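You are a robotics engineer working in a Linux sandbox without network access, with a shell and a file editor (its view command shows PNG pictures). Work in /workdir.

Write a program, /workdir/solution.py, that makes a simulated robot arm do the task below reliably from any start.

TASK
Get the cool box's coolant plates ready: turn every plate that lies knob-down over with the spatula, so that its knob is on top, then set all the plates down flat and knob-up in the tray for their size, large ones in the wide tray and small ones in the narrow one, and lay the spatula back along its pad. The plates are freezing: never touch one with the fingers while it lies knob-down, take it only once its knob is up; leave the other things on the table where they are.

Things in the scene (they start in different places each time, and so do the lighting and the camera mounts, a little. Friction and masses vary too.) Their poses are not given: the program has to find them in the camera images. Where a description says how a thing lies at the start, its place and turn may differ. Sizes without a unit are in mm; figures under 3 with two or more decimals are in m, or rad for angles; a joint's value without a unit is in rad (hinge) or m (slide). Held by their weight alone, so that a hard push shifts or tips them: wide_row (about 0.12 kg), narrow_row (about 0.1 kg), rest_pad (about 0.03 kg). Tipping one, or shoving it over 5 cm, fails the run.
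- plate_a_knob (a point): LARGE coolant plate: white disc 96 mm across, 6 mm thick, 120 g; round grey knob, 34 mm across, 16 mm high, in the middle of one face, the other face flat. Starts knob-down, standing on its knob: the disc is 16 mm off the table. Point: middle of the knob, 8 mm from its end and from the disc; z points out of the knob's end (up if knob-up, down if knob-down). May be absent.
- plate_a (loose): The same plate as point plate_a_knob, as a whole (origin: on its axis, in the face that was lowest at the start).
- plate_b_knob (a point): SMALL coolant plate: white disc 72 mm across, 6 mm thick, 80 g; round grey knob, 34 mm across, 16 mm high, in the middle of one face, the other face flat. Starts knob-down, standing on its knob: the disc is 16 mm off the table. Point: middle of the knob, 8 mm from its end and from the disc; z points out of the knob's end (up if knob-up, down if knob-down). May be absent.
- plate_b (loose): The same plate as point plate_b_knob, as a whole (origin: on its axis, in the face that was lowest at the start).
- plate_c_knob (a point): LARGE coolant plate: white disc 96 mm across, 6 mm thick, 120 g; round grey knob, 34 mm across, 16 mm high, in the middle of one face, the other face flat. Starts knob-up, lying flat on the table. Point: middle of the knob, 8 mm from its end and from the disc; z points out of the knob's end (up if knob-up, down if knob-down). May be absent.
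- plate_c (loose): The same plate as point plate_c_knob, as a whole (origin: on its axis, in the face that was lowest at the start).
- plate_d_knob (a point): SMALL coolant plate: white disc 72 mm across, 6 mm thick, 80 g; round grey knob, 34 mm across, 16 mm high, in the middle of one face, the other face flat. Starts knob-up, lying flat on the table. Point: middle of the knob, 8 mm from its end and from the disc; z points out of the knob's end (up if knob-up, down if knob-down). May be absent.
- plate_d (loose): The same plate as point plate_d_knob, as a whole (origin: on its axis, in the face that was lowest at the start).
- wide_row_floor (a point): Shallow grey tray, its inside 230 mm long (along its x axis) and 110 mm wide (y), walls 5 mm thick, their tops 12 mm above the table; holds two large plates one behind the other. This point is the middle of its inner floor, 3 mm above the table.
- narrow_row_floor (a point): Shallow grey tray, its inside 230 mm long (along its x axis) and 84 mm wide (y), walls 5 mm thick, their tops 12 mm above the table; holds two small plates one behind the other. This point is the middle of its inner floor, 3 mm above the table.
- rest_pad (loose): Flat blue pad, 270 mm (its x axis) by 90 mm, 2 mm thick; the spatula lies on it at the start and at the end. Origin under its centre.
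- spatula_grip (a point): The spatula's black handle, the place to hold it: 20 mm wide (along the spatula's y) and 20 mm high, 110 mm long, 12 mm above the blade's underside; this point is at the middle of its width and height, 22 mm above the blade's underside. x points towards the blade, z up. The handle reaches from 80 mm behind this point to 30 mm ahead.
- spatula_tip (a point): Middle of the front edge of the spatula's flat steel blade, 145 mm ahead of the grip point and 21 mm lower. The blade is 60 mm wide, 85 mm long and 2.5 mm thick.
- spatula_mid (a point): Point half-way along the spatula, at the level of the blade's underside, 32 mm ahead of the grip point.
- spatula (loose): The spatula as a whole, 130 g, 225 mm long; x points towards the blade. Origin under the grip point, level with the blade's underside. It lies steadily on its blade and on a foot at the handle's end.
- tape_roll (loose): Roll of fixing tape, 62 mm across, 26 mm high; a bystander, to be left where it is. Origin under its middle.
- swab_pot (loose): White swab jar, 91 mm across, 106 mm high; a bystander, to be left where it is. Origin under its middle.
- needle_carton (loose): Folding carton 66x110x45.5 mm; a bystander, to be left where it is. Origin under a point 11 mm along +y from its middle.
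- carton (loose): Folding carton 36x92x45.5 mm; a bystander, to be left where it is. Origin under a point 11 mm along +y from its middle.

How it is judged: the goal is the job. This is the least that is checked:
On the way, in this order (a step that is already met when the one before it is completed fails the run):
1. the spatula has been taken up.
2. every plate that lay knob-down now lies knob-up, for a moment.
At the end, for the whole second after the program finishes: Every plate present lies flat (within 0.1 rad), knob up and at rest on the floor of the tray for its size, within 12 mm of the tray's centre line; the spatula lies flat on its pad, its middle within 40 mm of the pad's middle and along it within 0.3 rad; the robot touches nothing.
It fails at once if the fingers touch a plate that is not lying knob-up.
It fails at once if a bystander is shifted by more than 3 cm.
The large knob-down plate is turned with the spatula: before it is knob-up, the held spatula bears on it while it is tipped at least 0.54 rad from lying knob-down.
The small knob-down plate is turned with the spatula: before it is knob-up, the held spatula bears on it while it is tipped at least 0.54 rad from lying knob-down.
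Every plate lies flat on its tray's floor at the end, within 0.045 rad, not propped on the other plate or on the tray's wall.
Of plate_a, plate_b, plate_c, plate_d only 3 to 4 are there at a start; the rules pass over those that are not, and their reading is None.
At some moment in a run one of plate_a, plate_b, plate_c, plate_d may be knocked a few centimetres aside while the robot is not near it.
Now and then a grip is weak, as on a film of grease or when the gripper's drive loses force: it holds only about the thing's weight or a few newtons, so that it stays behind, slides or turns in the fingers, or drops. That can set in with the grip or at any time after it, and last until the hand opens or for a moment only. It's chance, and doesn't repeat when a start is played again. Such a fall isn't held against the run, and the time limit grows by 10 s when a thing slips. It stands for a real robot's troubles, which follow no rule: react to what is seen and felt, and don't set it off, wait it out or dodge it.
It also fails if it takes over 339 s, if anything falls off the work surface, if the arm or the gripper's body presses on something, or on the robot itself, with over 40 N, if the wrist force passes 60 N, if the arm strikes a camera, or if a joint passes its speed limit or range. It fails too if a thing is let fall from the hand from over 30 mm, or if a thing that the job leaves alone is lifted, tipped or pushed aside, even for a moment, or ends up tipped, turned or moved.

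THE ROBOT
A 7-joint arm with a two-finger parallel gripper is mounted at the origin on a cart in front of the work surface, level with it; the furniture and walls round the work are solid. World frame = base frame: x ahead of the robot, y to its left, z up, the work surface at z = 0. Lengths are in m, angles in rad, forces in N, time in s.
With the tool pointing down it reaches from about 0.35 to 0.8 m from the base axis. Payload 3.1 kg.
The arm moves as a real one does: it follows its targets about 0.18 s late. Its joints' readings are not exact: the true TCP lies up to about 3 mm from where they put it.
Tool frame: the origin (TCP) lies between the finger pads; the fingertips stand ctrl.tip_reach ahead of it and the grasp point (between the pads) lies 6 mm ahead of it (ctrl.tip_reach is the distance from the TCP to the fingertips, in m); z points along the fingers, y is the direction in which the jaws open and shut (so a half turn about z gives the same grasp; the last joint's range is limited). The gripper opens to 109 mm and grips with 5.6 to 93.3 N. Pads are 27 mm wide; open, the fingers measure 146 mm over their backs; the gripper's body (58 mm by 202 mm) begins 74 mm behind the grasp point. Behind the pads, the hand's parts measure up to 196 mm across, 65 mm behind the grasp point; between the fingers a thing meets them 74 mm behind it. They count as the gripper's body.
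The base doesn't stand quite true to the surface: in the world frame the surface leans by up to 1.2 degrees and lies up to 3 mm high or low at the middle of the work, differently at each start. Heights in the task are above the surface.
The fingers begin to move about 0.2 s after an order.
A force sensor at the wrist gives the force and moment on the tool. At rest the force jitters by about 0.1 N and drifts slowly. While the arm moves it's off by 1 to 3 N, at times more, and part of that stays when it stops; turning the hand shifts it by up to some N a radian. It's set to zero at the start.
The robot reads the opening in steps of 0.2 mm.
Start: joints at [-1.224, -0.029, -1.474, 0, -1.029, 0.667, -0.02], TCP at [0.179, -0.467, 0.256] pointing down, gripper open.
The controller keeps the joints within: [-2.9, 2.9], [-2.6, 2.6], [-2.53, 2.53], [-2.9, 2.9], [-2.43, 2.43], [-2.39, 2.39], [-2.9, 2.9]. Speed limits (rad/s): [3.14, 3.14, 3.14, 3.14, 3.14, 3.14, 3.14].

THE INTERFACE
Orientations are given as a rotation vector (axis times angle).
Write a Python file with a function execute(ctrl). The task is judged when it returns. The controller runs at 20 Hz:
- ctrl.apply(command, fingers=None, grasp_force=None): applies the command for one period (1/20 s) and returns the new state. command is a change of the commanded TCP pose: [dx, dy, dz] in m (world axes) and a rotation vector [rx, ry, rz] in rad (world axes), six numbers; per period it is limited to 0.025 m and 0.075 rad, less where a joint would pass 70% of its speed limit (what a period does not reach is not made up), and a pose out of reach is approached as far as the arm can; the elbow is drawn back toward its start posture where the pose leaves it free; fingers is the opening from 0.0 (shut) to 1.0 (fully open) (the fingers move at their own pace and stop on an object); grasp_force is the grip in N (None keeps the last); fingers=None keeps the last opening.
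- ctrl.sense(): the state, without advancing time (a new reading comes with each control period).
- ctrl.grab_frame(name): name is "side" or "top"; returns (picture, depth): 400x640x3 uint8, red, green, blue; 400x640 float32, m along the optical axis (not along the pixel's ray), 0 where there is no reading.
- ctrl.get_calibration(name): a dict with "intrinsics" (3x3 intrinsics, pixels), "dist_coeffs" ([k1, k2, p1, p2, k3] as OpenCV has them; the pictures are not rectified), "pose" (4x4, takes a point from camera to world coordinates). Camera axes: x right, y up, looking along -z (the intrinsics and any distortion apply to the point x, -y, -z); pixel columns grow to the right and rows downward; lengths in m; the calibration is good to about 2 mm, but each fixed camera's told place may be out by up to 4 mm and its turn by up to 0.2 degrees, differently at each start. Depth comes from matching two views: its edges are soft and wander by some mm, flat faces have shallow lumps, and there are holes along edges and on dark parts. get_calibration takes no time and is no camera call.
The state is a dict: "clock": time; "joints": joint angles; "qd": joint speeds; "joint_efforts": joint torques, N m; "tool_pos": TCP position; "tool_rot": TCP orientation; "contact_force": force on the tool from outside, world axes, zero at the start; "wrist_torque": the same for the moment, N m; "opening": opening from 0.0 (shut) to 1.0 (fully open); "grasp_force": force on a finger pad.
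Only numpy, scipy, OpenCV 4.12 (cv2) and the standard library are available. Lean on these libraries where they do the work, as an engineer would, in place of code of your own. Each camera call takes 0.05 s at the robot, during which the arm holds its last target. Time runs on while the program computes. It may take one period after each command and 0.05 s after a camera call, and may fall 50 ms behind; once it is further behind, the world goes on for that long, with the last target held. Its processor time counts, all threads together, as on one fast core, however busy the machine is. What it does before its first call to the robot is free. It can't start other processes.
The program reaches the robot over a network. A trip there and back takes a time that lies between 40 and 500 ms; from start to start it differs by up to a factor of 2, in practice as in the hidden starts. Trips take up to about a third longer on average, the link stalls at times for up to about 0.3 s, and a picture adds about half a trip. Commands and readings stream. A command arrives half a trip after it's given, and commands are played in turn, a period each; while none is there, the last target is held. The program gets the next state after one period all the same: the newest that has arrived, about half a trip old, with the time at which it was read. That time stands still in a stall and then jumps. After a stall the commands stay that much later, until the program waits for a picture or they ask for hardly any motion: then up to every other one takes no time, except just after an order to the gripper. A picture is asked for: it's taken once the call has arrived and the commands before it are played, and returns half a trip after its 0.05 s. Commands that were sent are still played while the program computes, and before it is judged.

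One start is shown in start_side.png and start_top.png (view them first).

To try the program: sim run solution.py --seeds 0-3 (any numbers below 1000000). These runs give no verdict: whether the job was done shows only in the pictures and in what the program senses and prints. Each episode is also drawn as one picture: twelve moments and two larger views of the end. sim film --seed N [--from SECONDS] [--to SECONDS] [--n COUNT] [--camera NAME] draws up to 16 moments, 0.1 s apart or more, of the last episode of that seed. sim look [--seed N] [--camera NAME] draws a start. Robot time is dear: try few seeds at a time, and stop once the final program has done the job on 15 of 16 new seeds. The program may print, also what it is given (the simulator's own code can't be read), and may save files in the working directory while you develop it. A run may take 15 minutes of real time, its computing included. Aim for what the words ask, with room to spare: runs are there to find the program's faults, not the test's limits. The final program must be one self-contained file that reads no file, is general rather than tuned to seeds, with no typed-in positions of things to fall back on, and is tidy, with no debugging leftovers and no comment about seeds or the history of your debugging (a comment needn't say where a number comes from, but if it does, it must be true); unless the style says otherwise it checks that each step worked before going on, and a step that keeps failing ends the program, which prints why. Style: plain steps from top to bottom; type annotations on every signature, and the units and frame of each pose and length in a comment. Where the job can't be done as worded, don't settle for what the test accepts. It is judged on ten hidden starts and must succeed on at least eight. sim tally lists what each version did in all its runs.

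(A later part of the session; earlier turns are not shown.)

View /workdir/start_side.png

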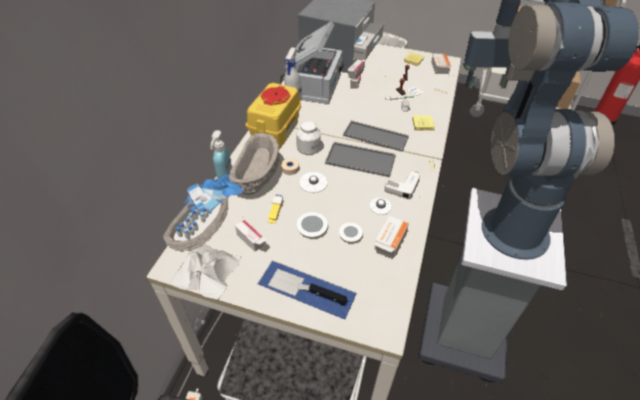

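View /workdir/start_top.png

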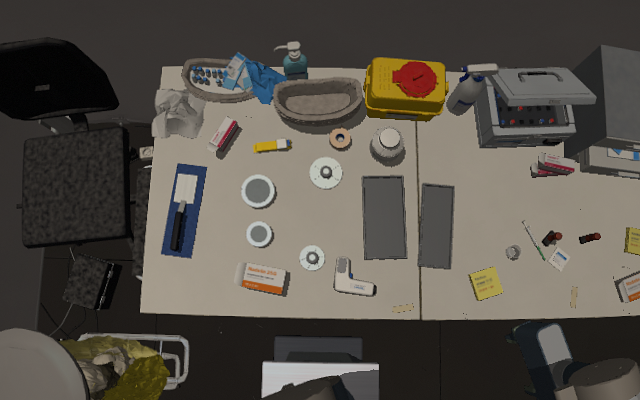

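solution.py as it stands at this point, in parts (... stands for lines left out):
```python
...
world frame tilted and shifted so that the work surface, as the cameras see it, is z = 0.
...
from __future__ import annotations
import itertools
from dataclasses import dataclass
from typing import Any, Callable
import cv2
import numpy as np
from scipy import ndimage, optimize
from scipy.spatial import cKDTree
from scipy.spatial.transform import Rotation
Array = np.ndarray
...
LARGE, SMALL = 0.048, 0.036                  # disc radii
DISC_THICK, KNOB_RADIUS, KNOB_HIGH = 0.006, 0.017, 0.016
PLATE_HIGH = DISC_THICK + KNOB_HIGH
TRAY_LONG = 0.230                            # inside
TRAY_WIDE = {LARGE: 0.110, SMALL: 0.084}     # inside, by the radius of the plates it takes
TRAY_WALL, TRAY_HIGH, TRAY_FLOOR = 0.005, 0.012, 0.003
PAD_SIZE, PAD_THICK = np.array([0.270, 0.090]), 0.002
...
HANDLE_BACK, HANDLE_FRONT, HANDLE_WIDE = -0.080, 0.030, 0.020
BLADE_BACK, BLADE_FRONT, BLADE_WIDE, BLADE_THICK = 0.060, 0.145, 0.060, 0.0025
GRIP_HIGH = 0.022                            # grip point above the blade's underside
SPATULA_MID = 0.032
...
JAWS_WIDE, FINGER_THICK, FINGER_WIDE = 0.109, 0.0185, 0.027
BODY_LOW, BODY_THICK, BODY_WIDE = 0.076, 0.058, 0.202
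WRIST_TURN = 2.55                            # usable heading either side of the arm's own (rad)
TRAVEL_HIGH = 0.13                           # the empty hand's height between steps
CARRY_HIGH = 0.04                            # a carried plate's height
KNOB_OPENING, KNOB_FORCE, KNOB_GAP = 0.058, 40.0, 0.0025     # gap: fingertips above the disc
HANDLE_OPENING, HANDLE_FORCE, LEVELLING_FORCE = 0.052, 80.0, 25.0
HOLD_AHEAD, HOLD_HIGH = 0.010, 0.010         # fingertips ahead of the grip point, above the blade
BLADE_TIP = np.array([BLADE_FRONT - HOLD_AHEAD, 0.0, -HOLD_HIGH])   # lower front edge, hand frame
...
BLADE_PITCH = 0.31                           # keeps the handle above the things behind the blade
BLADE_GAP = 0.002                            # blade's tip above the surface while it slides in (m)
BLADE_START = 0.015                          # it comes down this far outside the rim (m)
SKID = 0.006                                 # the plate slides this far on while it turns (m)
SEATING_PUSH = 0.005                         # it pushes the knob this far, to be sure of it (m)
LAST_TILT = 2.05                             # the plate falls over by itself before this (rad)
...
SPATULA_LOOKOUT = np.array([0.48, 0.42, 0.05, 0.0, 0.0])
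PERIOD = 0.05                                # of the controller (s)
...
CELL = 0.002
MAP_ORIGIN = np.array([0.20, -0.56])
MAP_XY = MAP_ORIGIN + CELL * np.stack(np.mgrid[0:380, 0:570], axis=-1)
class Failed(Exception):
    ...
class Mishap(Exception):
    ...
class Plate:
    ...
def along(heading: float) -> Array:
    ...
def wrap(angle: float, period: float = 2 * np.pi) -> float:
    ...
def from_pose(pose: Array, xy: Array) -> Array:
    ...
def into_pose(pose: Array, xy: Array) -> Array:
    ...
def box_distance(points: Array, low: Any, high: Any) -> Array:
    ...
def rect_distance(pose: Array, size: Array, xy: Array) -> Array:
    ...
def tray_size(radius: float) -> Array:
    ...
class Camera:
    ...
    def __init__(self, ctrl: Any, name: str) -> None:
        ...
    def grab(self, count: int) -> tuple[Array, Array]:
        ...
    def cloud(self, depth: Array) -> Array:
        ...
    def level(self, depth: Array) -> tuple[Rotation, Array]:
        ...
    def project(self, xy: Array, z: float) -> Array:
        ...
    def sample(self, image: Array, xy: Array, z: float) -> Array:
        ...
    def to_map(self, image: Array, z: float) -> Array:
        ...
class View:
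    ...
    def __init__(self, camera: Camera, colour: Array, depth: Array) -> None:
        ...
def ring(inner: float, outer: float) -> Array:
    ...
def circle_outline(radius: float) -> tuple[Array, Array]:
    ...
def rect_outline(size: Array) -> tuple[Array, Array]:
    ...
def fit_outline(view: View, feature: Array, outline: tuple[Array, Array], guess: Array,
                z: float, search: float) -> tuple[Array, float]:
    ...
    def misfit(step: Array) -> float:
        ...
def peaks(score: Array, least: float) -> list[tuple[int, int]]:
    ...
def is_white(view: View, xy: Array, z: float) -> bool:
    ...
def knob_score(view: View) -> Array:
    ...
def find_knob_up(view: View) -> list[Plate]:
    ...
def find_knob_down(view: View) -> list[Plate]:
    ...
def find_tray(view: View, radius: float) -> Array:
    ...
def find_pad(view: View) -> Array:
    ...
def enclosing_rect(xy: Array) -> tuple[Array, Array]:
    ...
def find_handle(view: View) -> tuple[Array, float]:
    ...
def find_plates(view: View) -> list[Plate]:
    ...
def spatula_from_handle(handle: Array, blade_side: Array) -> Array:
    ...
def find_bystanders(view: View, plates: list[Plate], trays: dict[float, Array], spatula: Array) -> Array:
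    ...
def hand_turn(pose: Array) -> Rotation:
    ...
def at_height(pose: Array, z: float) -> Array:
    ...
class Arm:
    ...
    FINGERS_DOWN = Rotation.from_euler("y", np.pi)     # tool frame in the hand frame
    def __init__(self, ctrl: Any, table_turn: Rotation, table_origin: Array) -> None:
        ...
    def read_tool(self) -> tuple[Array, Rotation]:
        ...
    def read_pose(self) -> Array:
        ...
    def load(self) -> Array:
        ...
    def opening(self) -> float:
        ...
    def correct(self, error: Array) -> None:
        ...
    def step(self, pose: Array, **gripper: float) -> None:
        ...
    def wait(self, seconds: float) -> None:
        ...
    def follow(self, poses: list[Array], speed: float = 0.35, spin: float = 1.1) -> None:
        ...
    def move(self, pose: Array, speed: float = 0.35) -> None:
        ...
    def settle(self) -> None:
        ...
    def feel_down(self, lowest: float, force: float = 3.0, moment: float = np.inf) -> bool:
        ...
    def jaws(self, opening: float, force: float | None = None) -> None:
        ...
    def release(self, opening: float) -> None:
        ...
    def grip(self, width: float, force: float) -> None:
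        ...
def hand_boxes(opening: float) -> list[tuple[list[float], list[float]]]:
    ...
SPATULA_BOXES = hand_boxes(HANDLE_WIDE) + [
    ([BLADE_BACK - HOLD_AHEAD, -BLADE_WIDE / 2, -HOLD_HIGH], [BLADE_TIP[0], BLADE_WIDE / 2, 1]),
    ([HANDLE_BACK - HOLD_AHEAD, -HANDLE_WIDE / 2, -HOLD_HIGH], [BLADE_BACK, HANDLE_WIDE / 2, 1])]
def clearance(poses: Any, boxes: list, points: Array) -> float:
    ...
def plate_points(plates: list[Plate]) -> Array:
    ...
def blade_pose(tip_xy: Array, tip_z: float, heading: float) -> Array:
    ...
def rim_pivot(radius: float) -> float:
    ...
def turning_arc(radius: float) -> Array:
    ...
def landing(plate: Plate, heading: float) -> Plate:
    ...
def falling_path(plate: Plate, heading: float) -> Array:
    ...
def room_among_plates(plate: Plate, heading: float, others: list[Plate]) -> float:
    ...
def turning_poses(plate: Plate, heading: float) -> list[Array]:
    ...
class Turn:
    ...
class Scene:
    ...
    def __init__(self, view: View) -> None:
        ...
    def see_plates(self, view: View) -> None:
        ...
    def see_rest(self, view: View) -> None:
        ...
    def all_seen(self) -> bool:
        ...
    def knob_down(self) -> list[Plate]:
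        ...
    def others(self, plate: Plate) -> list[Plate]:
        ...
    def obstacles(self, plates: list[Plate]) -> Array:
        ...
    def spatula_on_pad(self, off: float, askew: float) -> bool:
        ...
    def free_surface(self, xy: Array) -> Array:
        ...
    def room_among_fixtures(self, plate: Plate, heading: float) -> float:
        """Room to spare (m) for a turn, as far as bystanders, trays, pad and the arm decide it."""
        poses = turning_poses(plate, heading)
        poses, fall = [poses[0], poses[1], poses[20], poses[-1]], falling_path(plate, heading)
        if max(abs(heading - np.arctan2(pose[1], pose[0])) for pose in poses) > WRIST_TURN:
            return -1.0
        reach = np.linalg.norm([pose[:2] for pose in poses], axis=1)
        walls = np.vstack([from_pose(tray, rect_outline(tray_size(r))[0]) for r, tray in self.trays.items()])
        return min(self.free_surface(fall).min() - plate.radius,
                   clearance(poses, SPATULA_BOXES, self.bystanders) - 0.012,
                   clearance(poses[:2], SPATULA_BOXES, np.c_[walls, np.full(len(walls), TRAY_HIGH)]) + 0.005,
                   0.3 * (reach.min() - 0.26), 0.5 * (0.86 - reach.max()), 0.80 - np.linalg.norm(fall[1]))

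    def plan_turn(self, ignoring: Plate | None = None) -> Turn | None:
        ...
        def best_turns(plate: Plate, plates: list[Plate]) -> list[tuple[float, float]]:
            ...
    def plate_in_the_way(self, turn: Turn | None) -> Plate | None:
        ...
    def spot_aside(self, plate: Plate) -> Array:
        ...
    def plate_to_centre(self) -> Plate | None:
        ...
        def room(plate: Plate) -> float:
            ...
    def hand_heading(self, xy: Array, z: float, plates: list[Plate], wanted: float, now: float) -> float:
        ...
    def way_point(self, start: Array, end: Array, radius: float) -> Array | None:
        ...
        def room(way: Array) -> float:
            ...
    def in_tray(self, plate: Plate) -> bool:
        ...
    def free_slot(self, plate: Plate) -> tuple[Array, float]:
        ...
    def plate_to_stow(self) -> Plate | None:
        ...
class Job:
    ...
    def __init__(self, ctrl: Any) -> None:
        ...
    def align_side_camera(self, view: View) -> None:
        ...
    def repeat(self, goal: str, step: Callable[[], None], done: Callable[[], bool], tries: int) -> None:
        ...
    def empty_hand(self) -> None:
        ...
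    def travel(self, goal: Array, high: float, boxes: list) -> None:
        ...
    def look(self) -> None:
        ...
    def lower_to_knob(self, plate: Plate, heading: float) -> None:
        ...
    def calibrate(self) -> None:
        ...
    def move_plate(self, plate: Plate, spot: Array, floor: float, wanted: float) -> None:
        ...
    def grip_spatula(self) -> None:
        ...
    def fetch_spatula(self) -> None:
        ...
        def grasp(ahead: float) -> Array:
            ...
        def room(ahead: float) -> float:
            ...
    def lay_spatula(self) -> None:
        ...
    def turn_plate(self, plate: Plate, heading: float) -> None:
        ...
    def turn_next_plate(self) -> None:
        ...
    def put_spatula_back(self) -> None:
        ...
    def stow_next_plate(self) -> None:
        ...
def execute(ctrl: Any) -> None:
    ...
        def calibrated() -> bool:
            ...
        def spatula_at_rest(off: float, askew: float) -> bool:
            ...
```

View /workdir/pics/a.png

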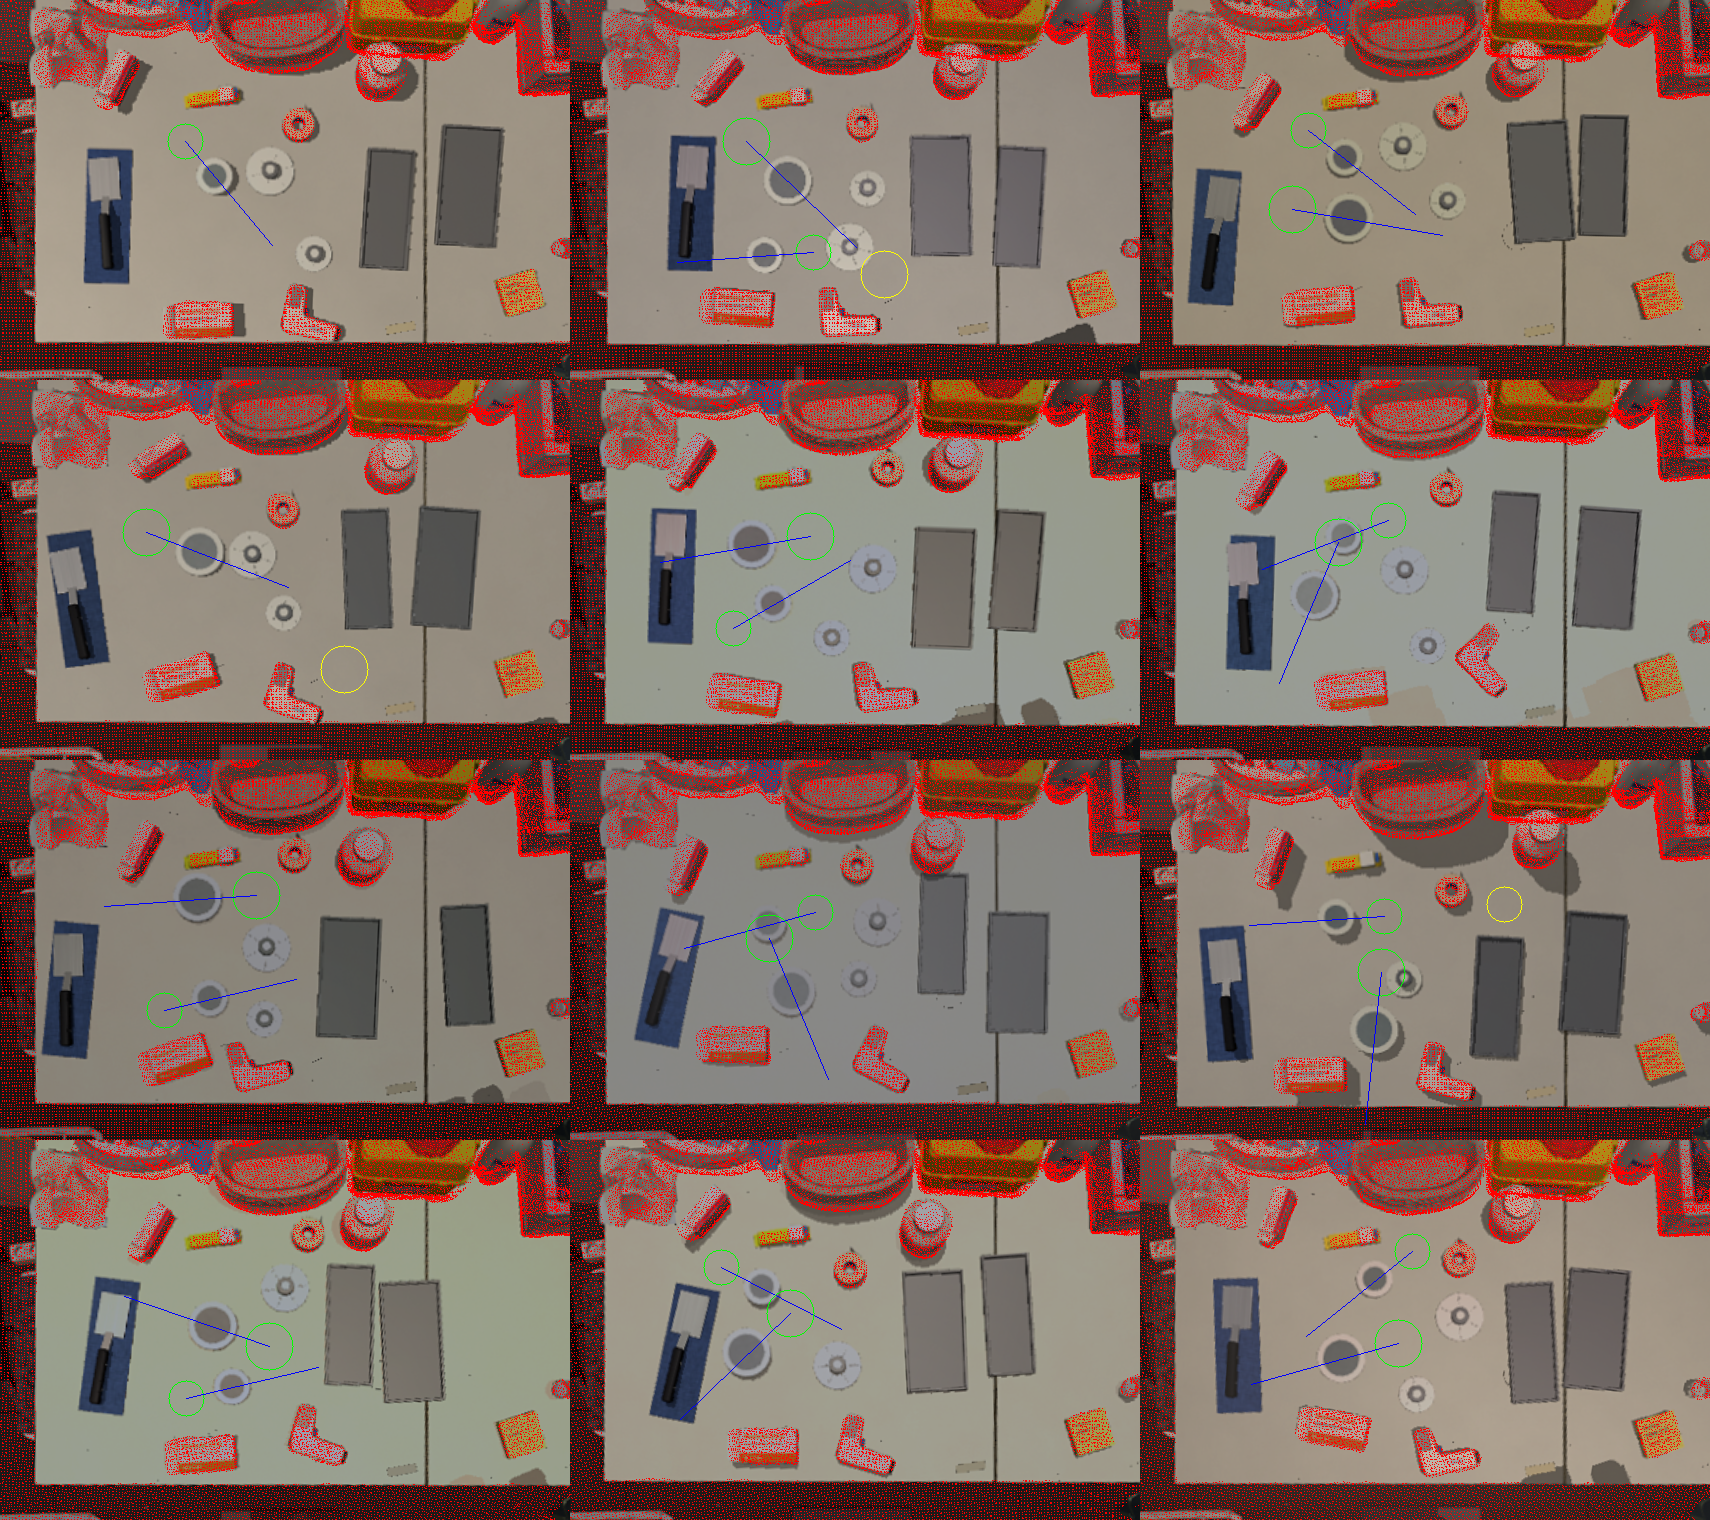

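```bash
cd /workdir; python3 - <<'E'
s=open('solution.py').read()
s=s.replace("""        if max(abs(heading - np.arctan2(pose[1], pose[0])) for pose in poses) > WRIST_TURN:
            return -1.0
        reach = np.linalg.norm([pose[:2] for pose in poses], axis=1)
""","""        reach = np.linalg.norm([pose[:2] for pose in poses], axis=1)
        if reach.min() < 0.245 or max(abs(heading - np.arctan2(p[1], p[0])) for p in poses) > WRIST_TURN:
            return -1.0
""")
open('solution.py','w').write(s)
E
cat > dev/go.sh <<'E'
cd /workdir; cat solution.py dev/hook.py $2 > dev/run.py; sim run dev/run.py --seeds $1
E
time bash dev/go.sh 2-5
```

```text
seed 2: ran (123.06 s, 5.81 s of it while the program computed)
  peaks (forces smoothed over 0.04 s; joint_speed as a share of its limit): {'wrist_N': 17.99, 'joint_speed': 0.34}
  printed:
    1.1 see S^(452,-48) L^(617,39) Sv(604,148) spat [4. 2.] 0.09 h34 pad [526. 364.]
    tag 526_364
    21.2 see S^(451,-48) L^(620,42) Sv(604,148) spat [4. 2.] 0.09 h34 pad [526. 364.]
    21.2 cal [-3.1095 -2.8019 -4.8464]
    21.2 plan None (0.036, 0.7, 17, array([676., 209.]))
    34.5 see S^(452,-48) L^(620,42) Sv(604,148) 
    34.5 plan None (0.036, 0.7, 17, array([676., 209.]))
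    34.5 turn
    47.4 see S^(452,-48) S^(663,211) L^(620,42) 
    58.0 see L^(620,42) S^(663,211) S^(431,-23) spat [-1. -1.] 0.00 h33 pad [526. 364.]
    77.9 see L[-53.9,0.5] S^(663,211) S^(431,-23) spat [ 2. -1.] 0.00 h33 pad [526. 364.]
    99.1 see S[-49.1,0.5] L[-53.7,0.3] S^(431,-23) spat [ 2. -1.] 0.00 h34 pad [526. 364.]
    118.6 see S[50.4,0.1] S[-49.0,0.4] L[-53.7,0.3] spat [ 2. -1.] 0.00 h33 pad [526. 364.]
    120.5 see S[-49.1,0.4] L[-53.8,0.6] S[50.4,0.2] spat [-1. -1.] 0.00 h33 pad [526. 364.]
    Done: 3 plates lie knob-up in their trays, the spatula on its pad.
    touches 1.2 2.1 -0.7t 12.0 6.0 11.7 5.1 11.2 6.5 11.2
    qmax [1.24 0.7  1.99 0.14 1.26 0.9  1.94]
seed 3: ran (203.75 s, 14.79 s of it while the program computed)
  peaks (forces smoothed over 0.04 s; joint_speed as a share of its limit): {'wrist_N': 23.02, 'joint_speed': 0.39}
  printed:
    1.1 see S^(582,-16) L^(465,19) Lv(596,143) Sv(448,188) spat [1. 2.] -0.03 h33 pad [553. 337.]
    tag 553_337
    20.8 see S^(582,-16) L^(465,18) Lv(596,143) Sv(448,188) spat [2. 2.] -0.03 h34 pad [553. 337.]
    20.8 cal [-0.3033  1.479  -2.7274]
    20.8 plan None (0.048, 0.8, -9, array([677., 226.]))
    20.8 plan [ 0.5822 -0.0162] (0.048, -1.6, -9, array([592.,  26.]))
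    20.8 plan [0.465  0.0179] (0.048, 0.8, 8, array([677., 226.]))
    42.8 see S^(565,37) L^(411,-50) Lv(596,143) Sv(448,188) spat [2. 2.] -0.03 h34 pad [553. 337.]
    42.8 plan None (0.036, -1.5, -2, array([454.,  94.]))
    42.8 plan [0.5648 0.0372] (0.048, -1.8, 14, array([569.,  29.]))
    42.8 plan [ 0.4106 -0.05  ] (0.036, -1.5, -2, array([454.,  94.]))
    65.5 see S^(381,-161) L^(411,-50) Lv(596,143) Sv(448,188) spat [2. 2.] -0.03 h35 pad [553. 337.]
    65.5 plan None (0.048, -1.8, 14, array([569.,  29.]))
    79.3 see S^(381,-161) L^(411,-50) Lv(596,143) Sv(448,188) 
    79.3 plan None (0.048, -1.8, 14, array([569.,  29.]))
    79.3 turn
    94.2 see L^(569,33) S^(381,-161) L^(411,-50) Sv(448,188) 
    94.2 plan None (0.036, -1.5, 14, array([454.,  93.]))
    94.2 turn
    107.0 see S^(381,-161) S^(517,128) L^(569,33) L^(411,-50) 
    118.2 see S^(517,128) S^(381,-161) L^(569,33) L^(410,-50) spat [ 0. -2.] 0.00 h34 pad [553. 337.]
    139.2 see S^(381,-161) L^(569,33) S[-48.9,-1.3] L^(411,-50) spat [-0. -2.] 0.00 h34 pad [553. 337.]
    159.0 see S[50.6,0.3] L^(569,33) L^(411,-50) S[-48.8,-1.4] spat [ 0. -2.] 0.00 h33 pad [553. 337.]
    179.3 see S[50.6,0.2] L[-53.3,-0.3] L^(411,-50) S[-48.6,-1.8] spat [-0. -2.] 0.00 h34 pad [553. 337.]
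    199.2 see L[-53.4,-0.2] S[50.9,-0.3] L[54.8,-0.6] S[-48.9,-1.4] spat [-0. -2.] 0.00 h34 pad [553. 337.]
    201.0 see L[-53.5,-0.1] S[50.8,0.0] L[54.8,-0.6] S[-48.7,-1.3] spat [ 0. -2.] 0.00 h33 pad [553. 337.]
    Done: 4 plates lie knob-up in their trays, the spatula on its pad.
    touches 3.3 6.0 8.0 5.3 7.1 2.7 -0.8t -0.6t 12.6 5.8 9.6 5.0 9.3 5.9 10.4 5.9 10.4
    qmax [1.24 0.65 2.05 0.32 1.24 0.73 2.  ]
seed 4: ran (268.75 s, 16.77 s of it while the program computed)
  peaks (forces smoothed over 0.04 s; joint_speed as a share of its limit): {'wrist_N': 17.83, 'joint_speed': 0.37}
  printed:
    1.0 see S^(427,4) L^(580,49) Lv(526,228) Sv(644,171) spat [ 7. 10.] 0.09 h32 pad [514. 358.]
    tag 514_358
    20.6 see S^(427,4) L^(576,51) Lv(526,228) Sv(644,171) spat [ 7. 10.] 0.09 h32 pad [514. 359.]
    20.6 cal [ 4.0813 -2.1816 -1.0589]
    20.6 plan None (0.036, -1.2, 20, array([679.,  82.]))
    34.1 see S^(427,4) L^(576,51) Lv(526,228) Sv(644,171) 
    34.1 plan None (0.036, -1.2, 20, array([679.,  82.]))
    34.1 turn
    47.0 see S^(427,4) L^(576,51) Lv(526,228) Sv(655,171) 
    While trying to turn the plates over: the plate still lies knob-down.
    58.1 see S^(427,4) L^(576,51) Lv(526,228) Sv(655,171) spat [ 0. -2.] -0.01 h32 pad [514. 358.]
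    58.1 plan None (0.036, -1.3, 23, array([680.,  79.]))
    71.3 see S^(427,4) L^(576,51) Lv(527,228) Sv(655,171) 
    71.3 plan None (0.036, -1.3, 23, array([680.,  79.]))
    71.3 turn
    84.5 see S^(427,4) L^(576,51) Lv(526,228) Sv(660,167) 
    While trying to turn the plates over: the plate still lies knob-down.
    95.5 see S^(427,4) L^(576,51) Lv(526,228) Sv(660,167) spat [ 0. -1.] 0.00 h32 pad [514. 358.]
    95.5 plan None (0.036, -1.3, 19, array([685.,  76.]))
    109.0 see S^(427,4) L^(576,51) Lv(526,228) Sv(660,167) 
    109.0 plan None (0.036, -1.3, 19, array([685.,  76.]))
    109.0 turn
    122.2 see S^(427,4) L^(576,51) Lv(526,228) Sv(664,163) 
    While trying to turn the plates over: the plate still lies knob-down.
    133.3 see S^(427,4) L^(576,51) Lv(526,228) Sv(664,163) spat [-0. -1.] -0.01 h32 pad [514. 358.]
    133.3 plan None (0.036, -1.4, 21, array([680.,  70.]))
    146.7 see S^(427,4) L^(576,51) Lv(526,228) Sv(664,163) 
    146.7 plan None (0.036, -1.4, 21, array([680.,  70.]))
    146.7 turn
    159.8 see S^(427,4) L^(576,51) S^(684,77) Lv(527,228) 
    159.8 plan None (0.048, -0.4, 27, array([634., 183.]))
    159.8 turn
    171.9 see S^(427,4) S^(684,77) L^(628,184) L^(576,51) 
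    182.4 see S^(427,4) S^(684,77) L^(628,184) L^(576,51) spat [ 0. -1.] 0.00 h32 pad [514. 358.]
    202.1 see S[-50.9,-1.1] L^(576,51) S^(684,77) L^(628,184) spat [-0. -1.] 0.00 h32 pad [514. 358.]
    222.0 see S[-51.0,-0.9] L[-55.4,0.4] S^(684,77) L^(628,184) spat [ 0. -1.] 0.00 h32 pad [514. 358.]
    243.2 see S[-51.1,-1.0] L^(628,184) L[-55.0,-0.3] S[48.7,0.1] spat [-0. -1.] 0.00 h31 pad [514. 358.]
    264.4 see S[-51.0,-1.0] L[51.9,0.0] L[-55.1,-0.3] S[48.9,0.0] spat [ 0. -1.] 0.00 h32 pad [514. 358.]
    266.2 see S[-51.1,-0.9] S[48.4,0.3] L[-55.1,-0.3] L[51.9,-0.0] spat [-0. -1.] 0.00 h32 pad [514. 358.]
    Done: 4 plates lie knob-up in their trays, the spatula on its pad.
    touches 4.9 2.0 -1.6t 12.0 2.0 -1.7t 11.9 2.0 -1.6t 11.9 2.0 -1.6t -1.7t 11.9 5.5 10.6 6.1 11.0 5.3 10.1 6.0 11.1
    qmax [1.22 0.85 1.95 0.32 1.25 0.92 1.91]
seed 5: ran (155.27 s, 8.47 s of it while the program computed)
  peaks (forces smoothed over 0.04 s; joint_speed as a share of its limit): {'wrist_N': 16.7, 'joint_speed': 0.43}
  printed:
    1.0 see S^(444,55) L^(582,-27) Lv(628,214) Sv(511,172) spat [10.  6.] -0.02 h33 pad [567. 376.]
    tag 567_376
    19.6 see S^(444,55) L^(582,-26) Lv(628,214) Sv(511,172) spat [10.  6.] -0.02 h32 pad [567. 376.]
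    19.6 cal [ 0.2317 -1.2004  0.9451]
    19.6 plan None (0.048, -1.4, 35, array([648.,  98.]))
    33.1 see S^(444,55) L^(582,-26) Lv(628,214) Sv(510,172) 
    33.1 plan None (0.048, -1.4, 35, array([648.,  99.]))
    33.1 turn
    47.2 see L^(582,-26) S^(444,55) L^(648,103) Sv(510,172) 
    47.2 plan None (0.036, 2.1, 35, array([463., 254.]))
    47.2 turn
    60.8 see S^(477,253) S^(456,28) L^(582,-26) L^(648,103) 
    71.3 see S^(456,28) L^(582,-26) S^(477,254) L^(648,103) spat [ 2. -1.] -0.01 h33 pad [567. 376.]
    90.9 see S^(477,254) L^(582,-26) L^(648,103) S[-50.4,-0.7] spat [ 2. -1.] -0.01 h33 pad [567. 376.]
    112.5 see L^(582,-26) S[-50.3,-0.9] S[49.5,-1.6] L^(648,103) spat [ 2. -1.] -0.01 h34 pad [567. 376.]
    131.0 see S[48.9,-0.9] S[-50.3,-0.8] L[-53.6,-0.4] L^(648,103) spat [ 2. -1.] -0.01 h33 pad [567. 376.]
    151.0 see L[54.5,-0.1] S[49.1,-1.2] S[-50.4,-0.9] L[-53.6,-0.3] spat [ 2. -1.] -0.01 h34 pad [567. 376.]
    152.7 see L[-53.7,-0.2] S[-50.4,-0.7] L[54.7,-0.2] S[49.0,-0.9] spat [ 2. -1.] -0.01 h33 pad [567. 376.]
    Done: 4 plates lie knob-up in their trays, the spatula on its pad.
    touches 6.9 2.0 -1.2t -0.9t 11.8 5.6 10.6 5.6 10.5 6.0 11.1 5.9 11.1
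    qmax [1.23 0.78 1.94 0.34 1.24 0.83 2.1 ]
seed 2 drawn, picture: /workdir/pics/film_18_2.png
seed 3 drawn, picture: /workdir/pics/film_18_3.png
seed 4 drawn, picture: /workdir/pics/film_18_4.png
seed 5 drawn, picture: /workdir/pics/film_18_5.png
4 run

real	6m9.376s
user	0m0.037s
sys	0m0.002s
```

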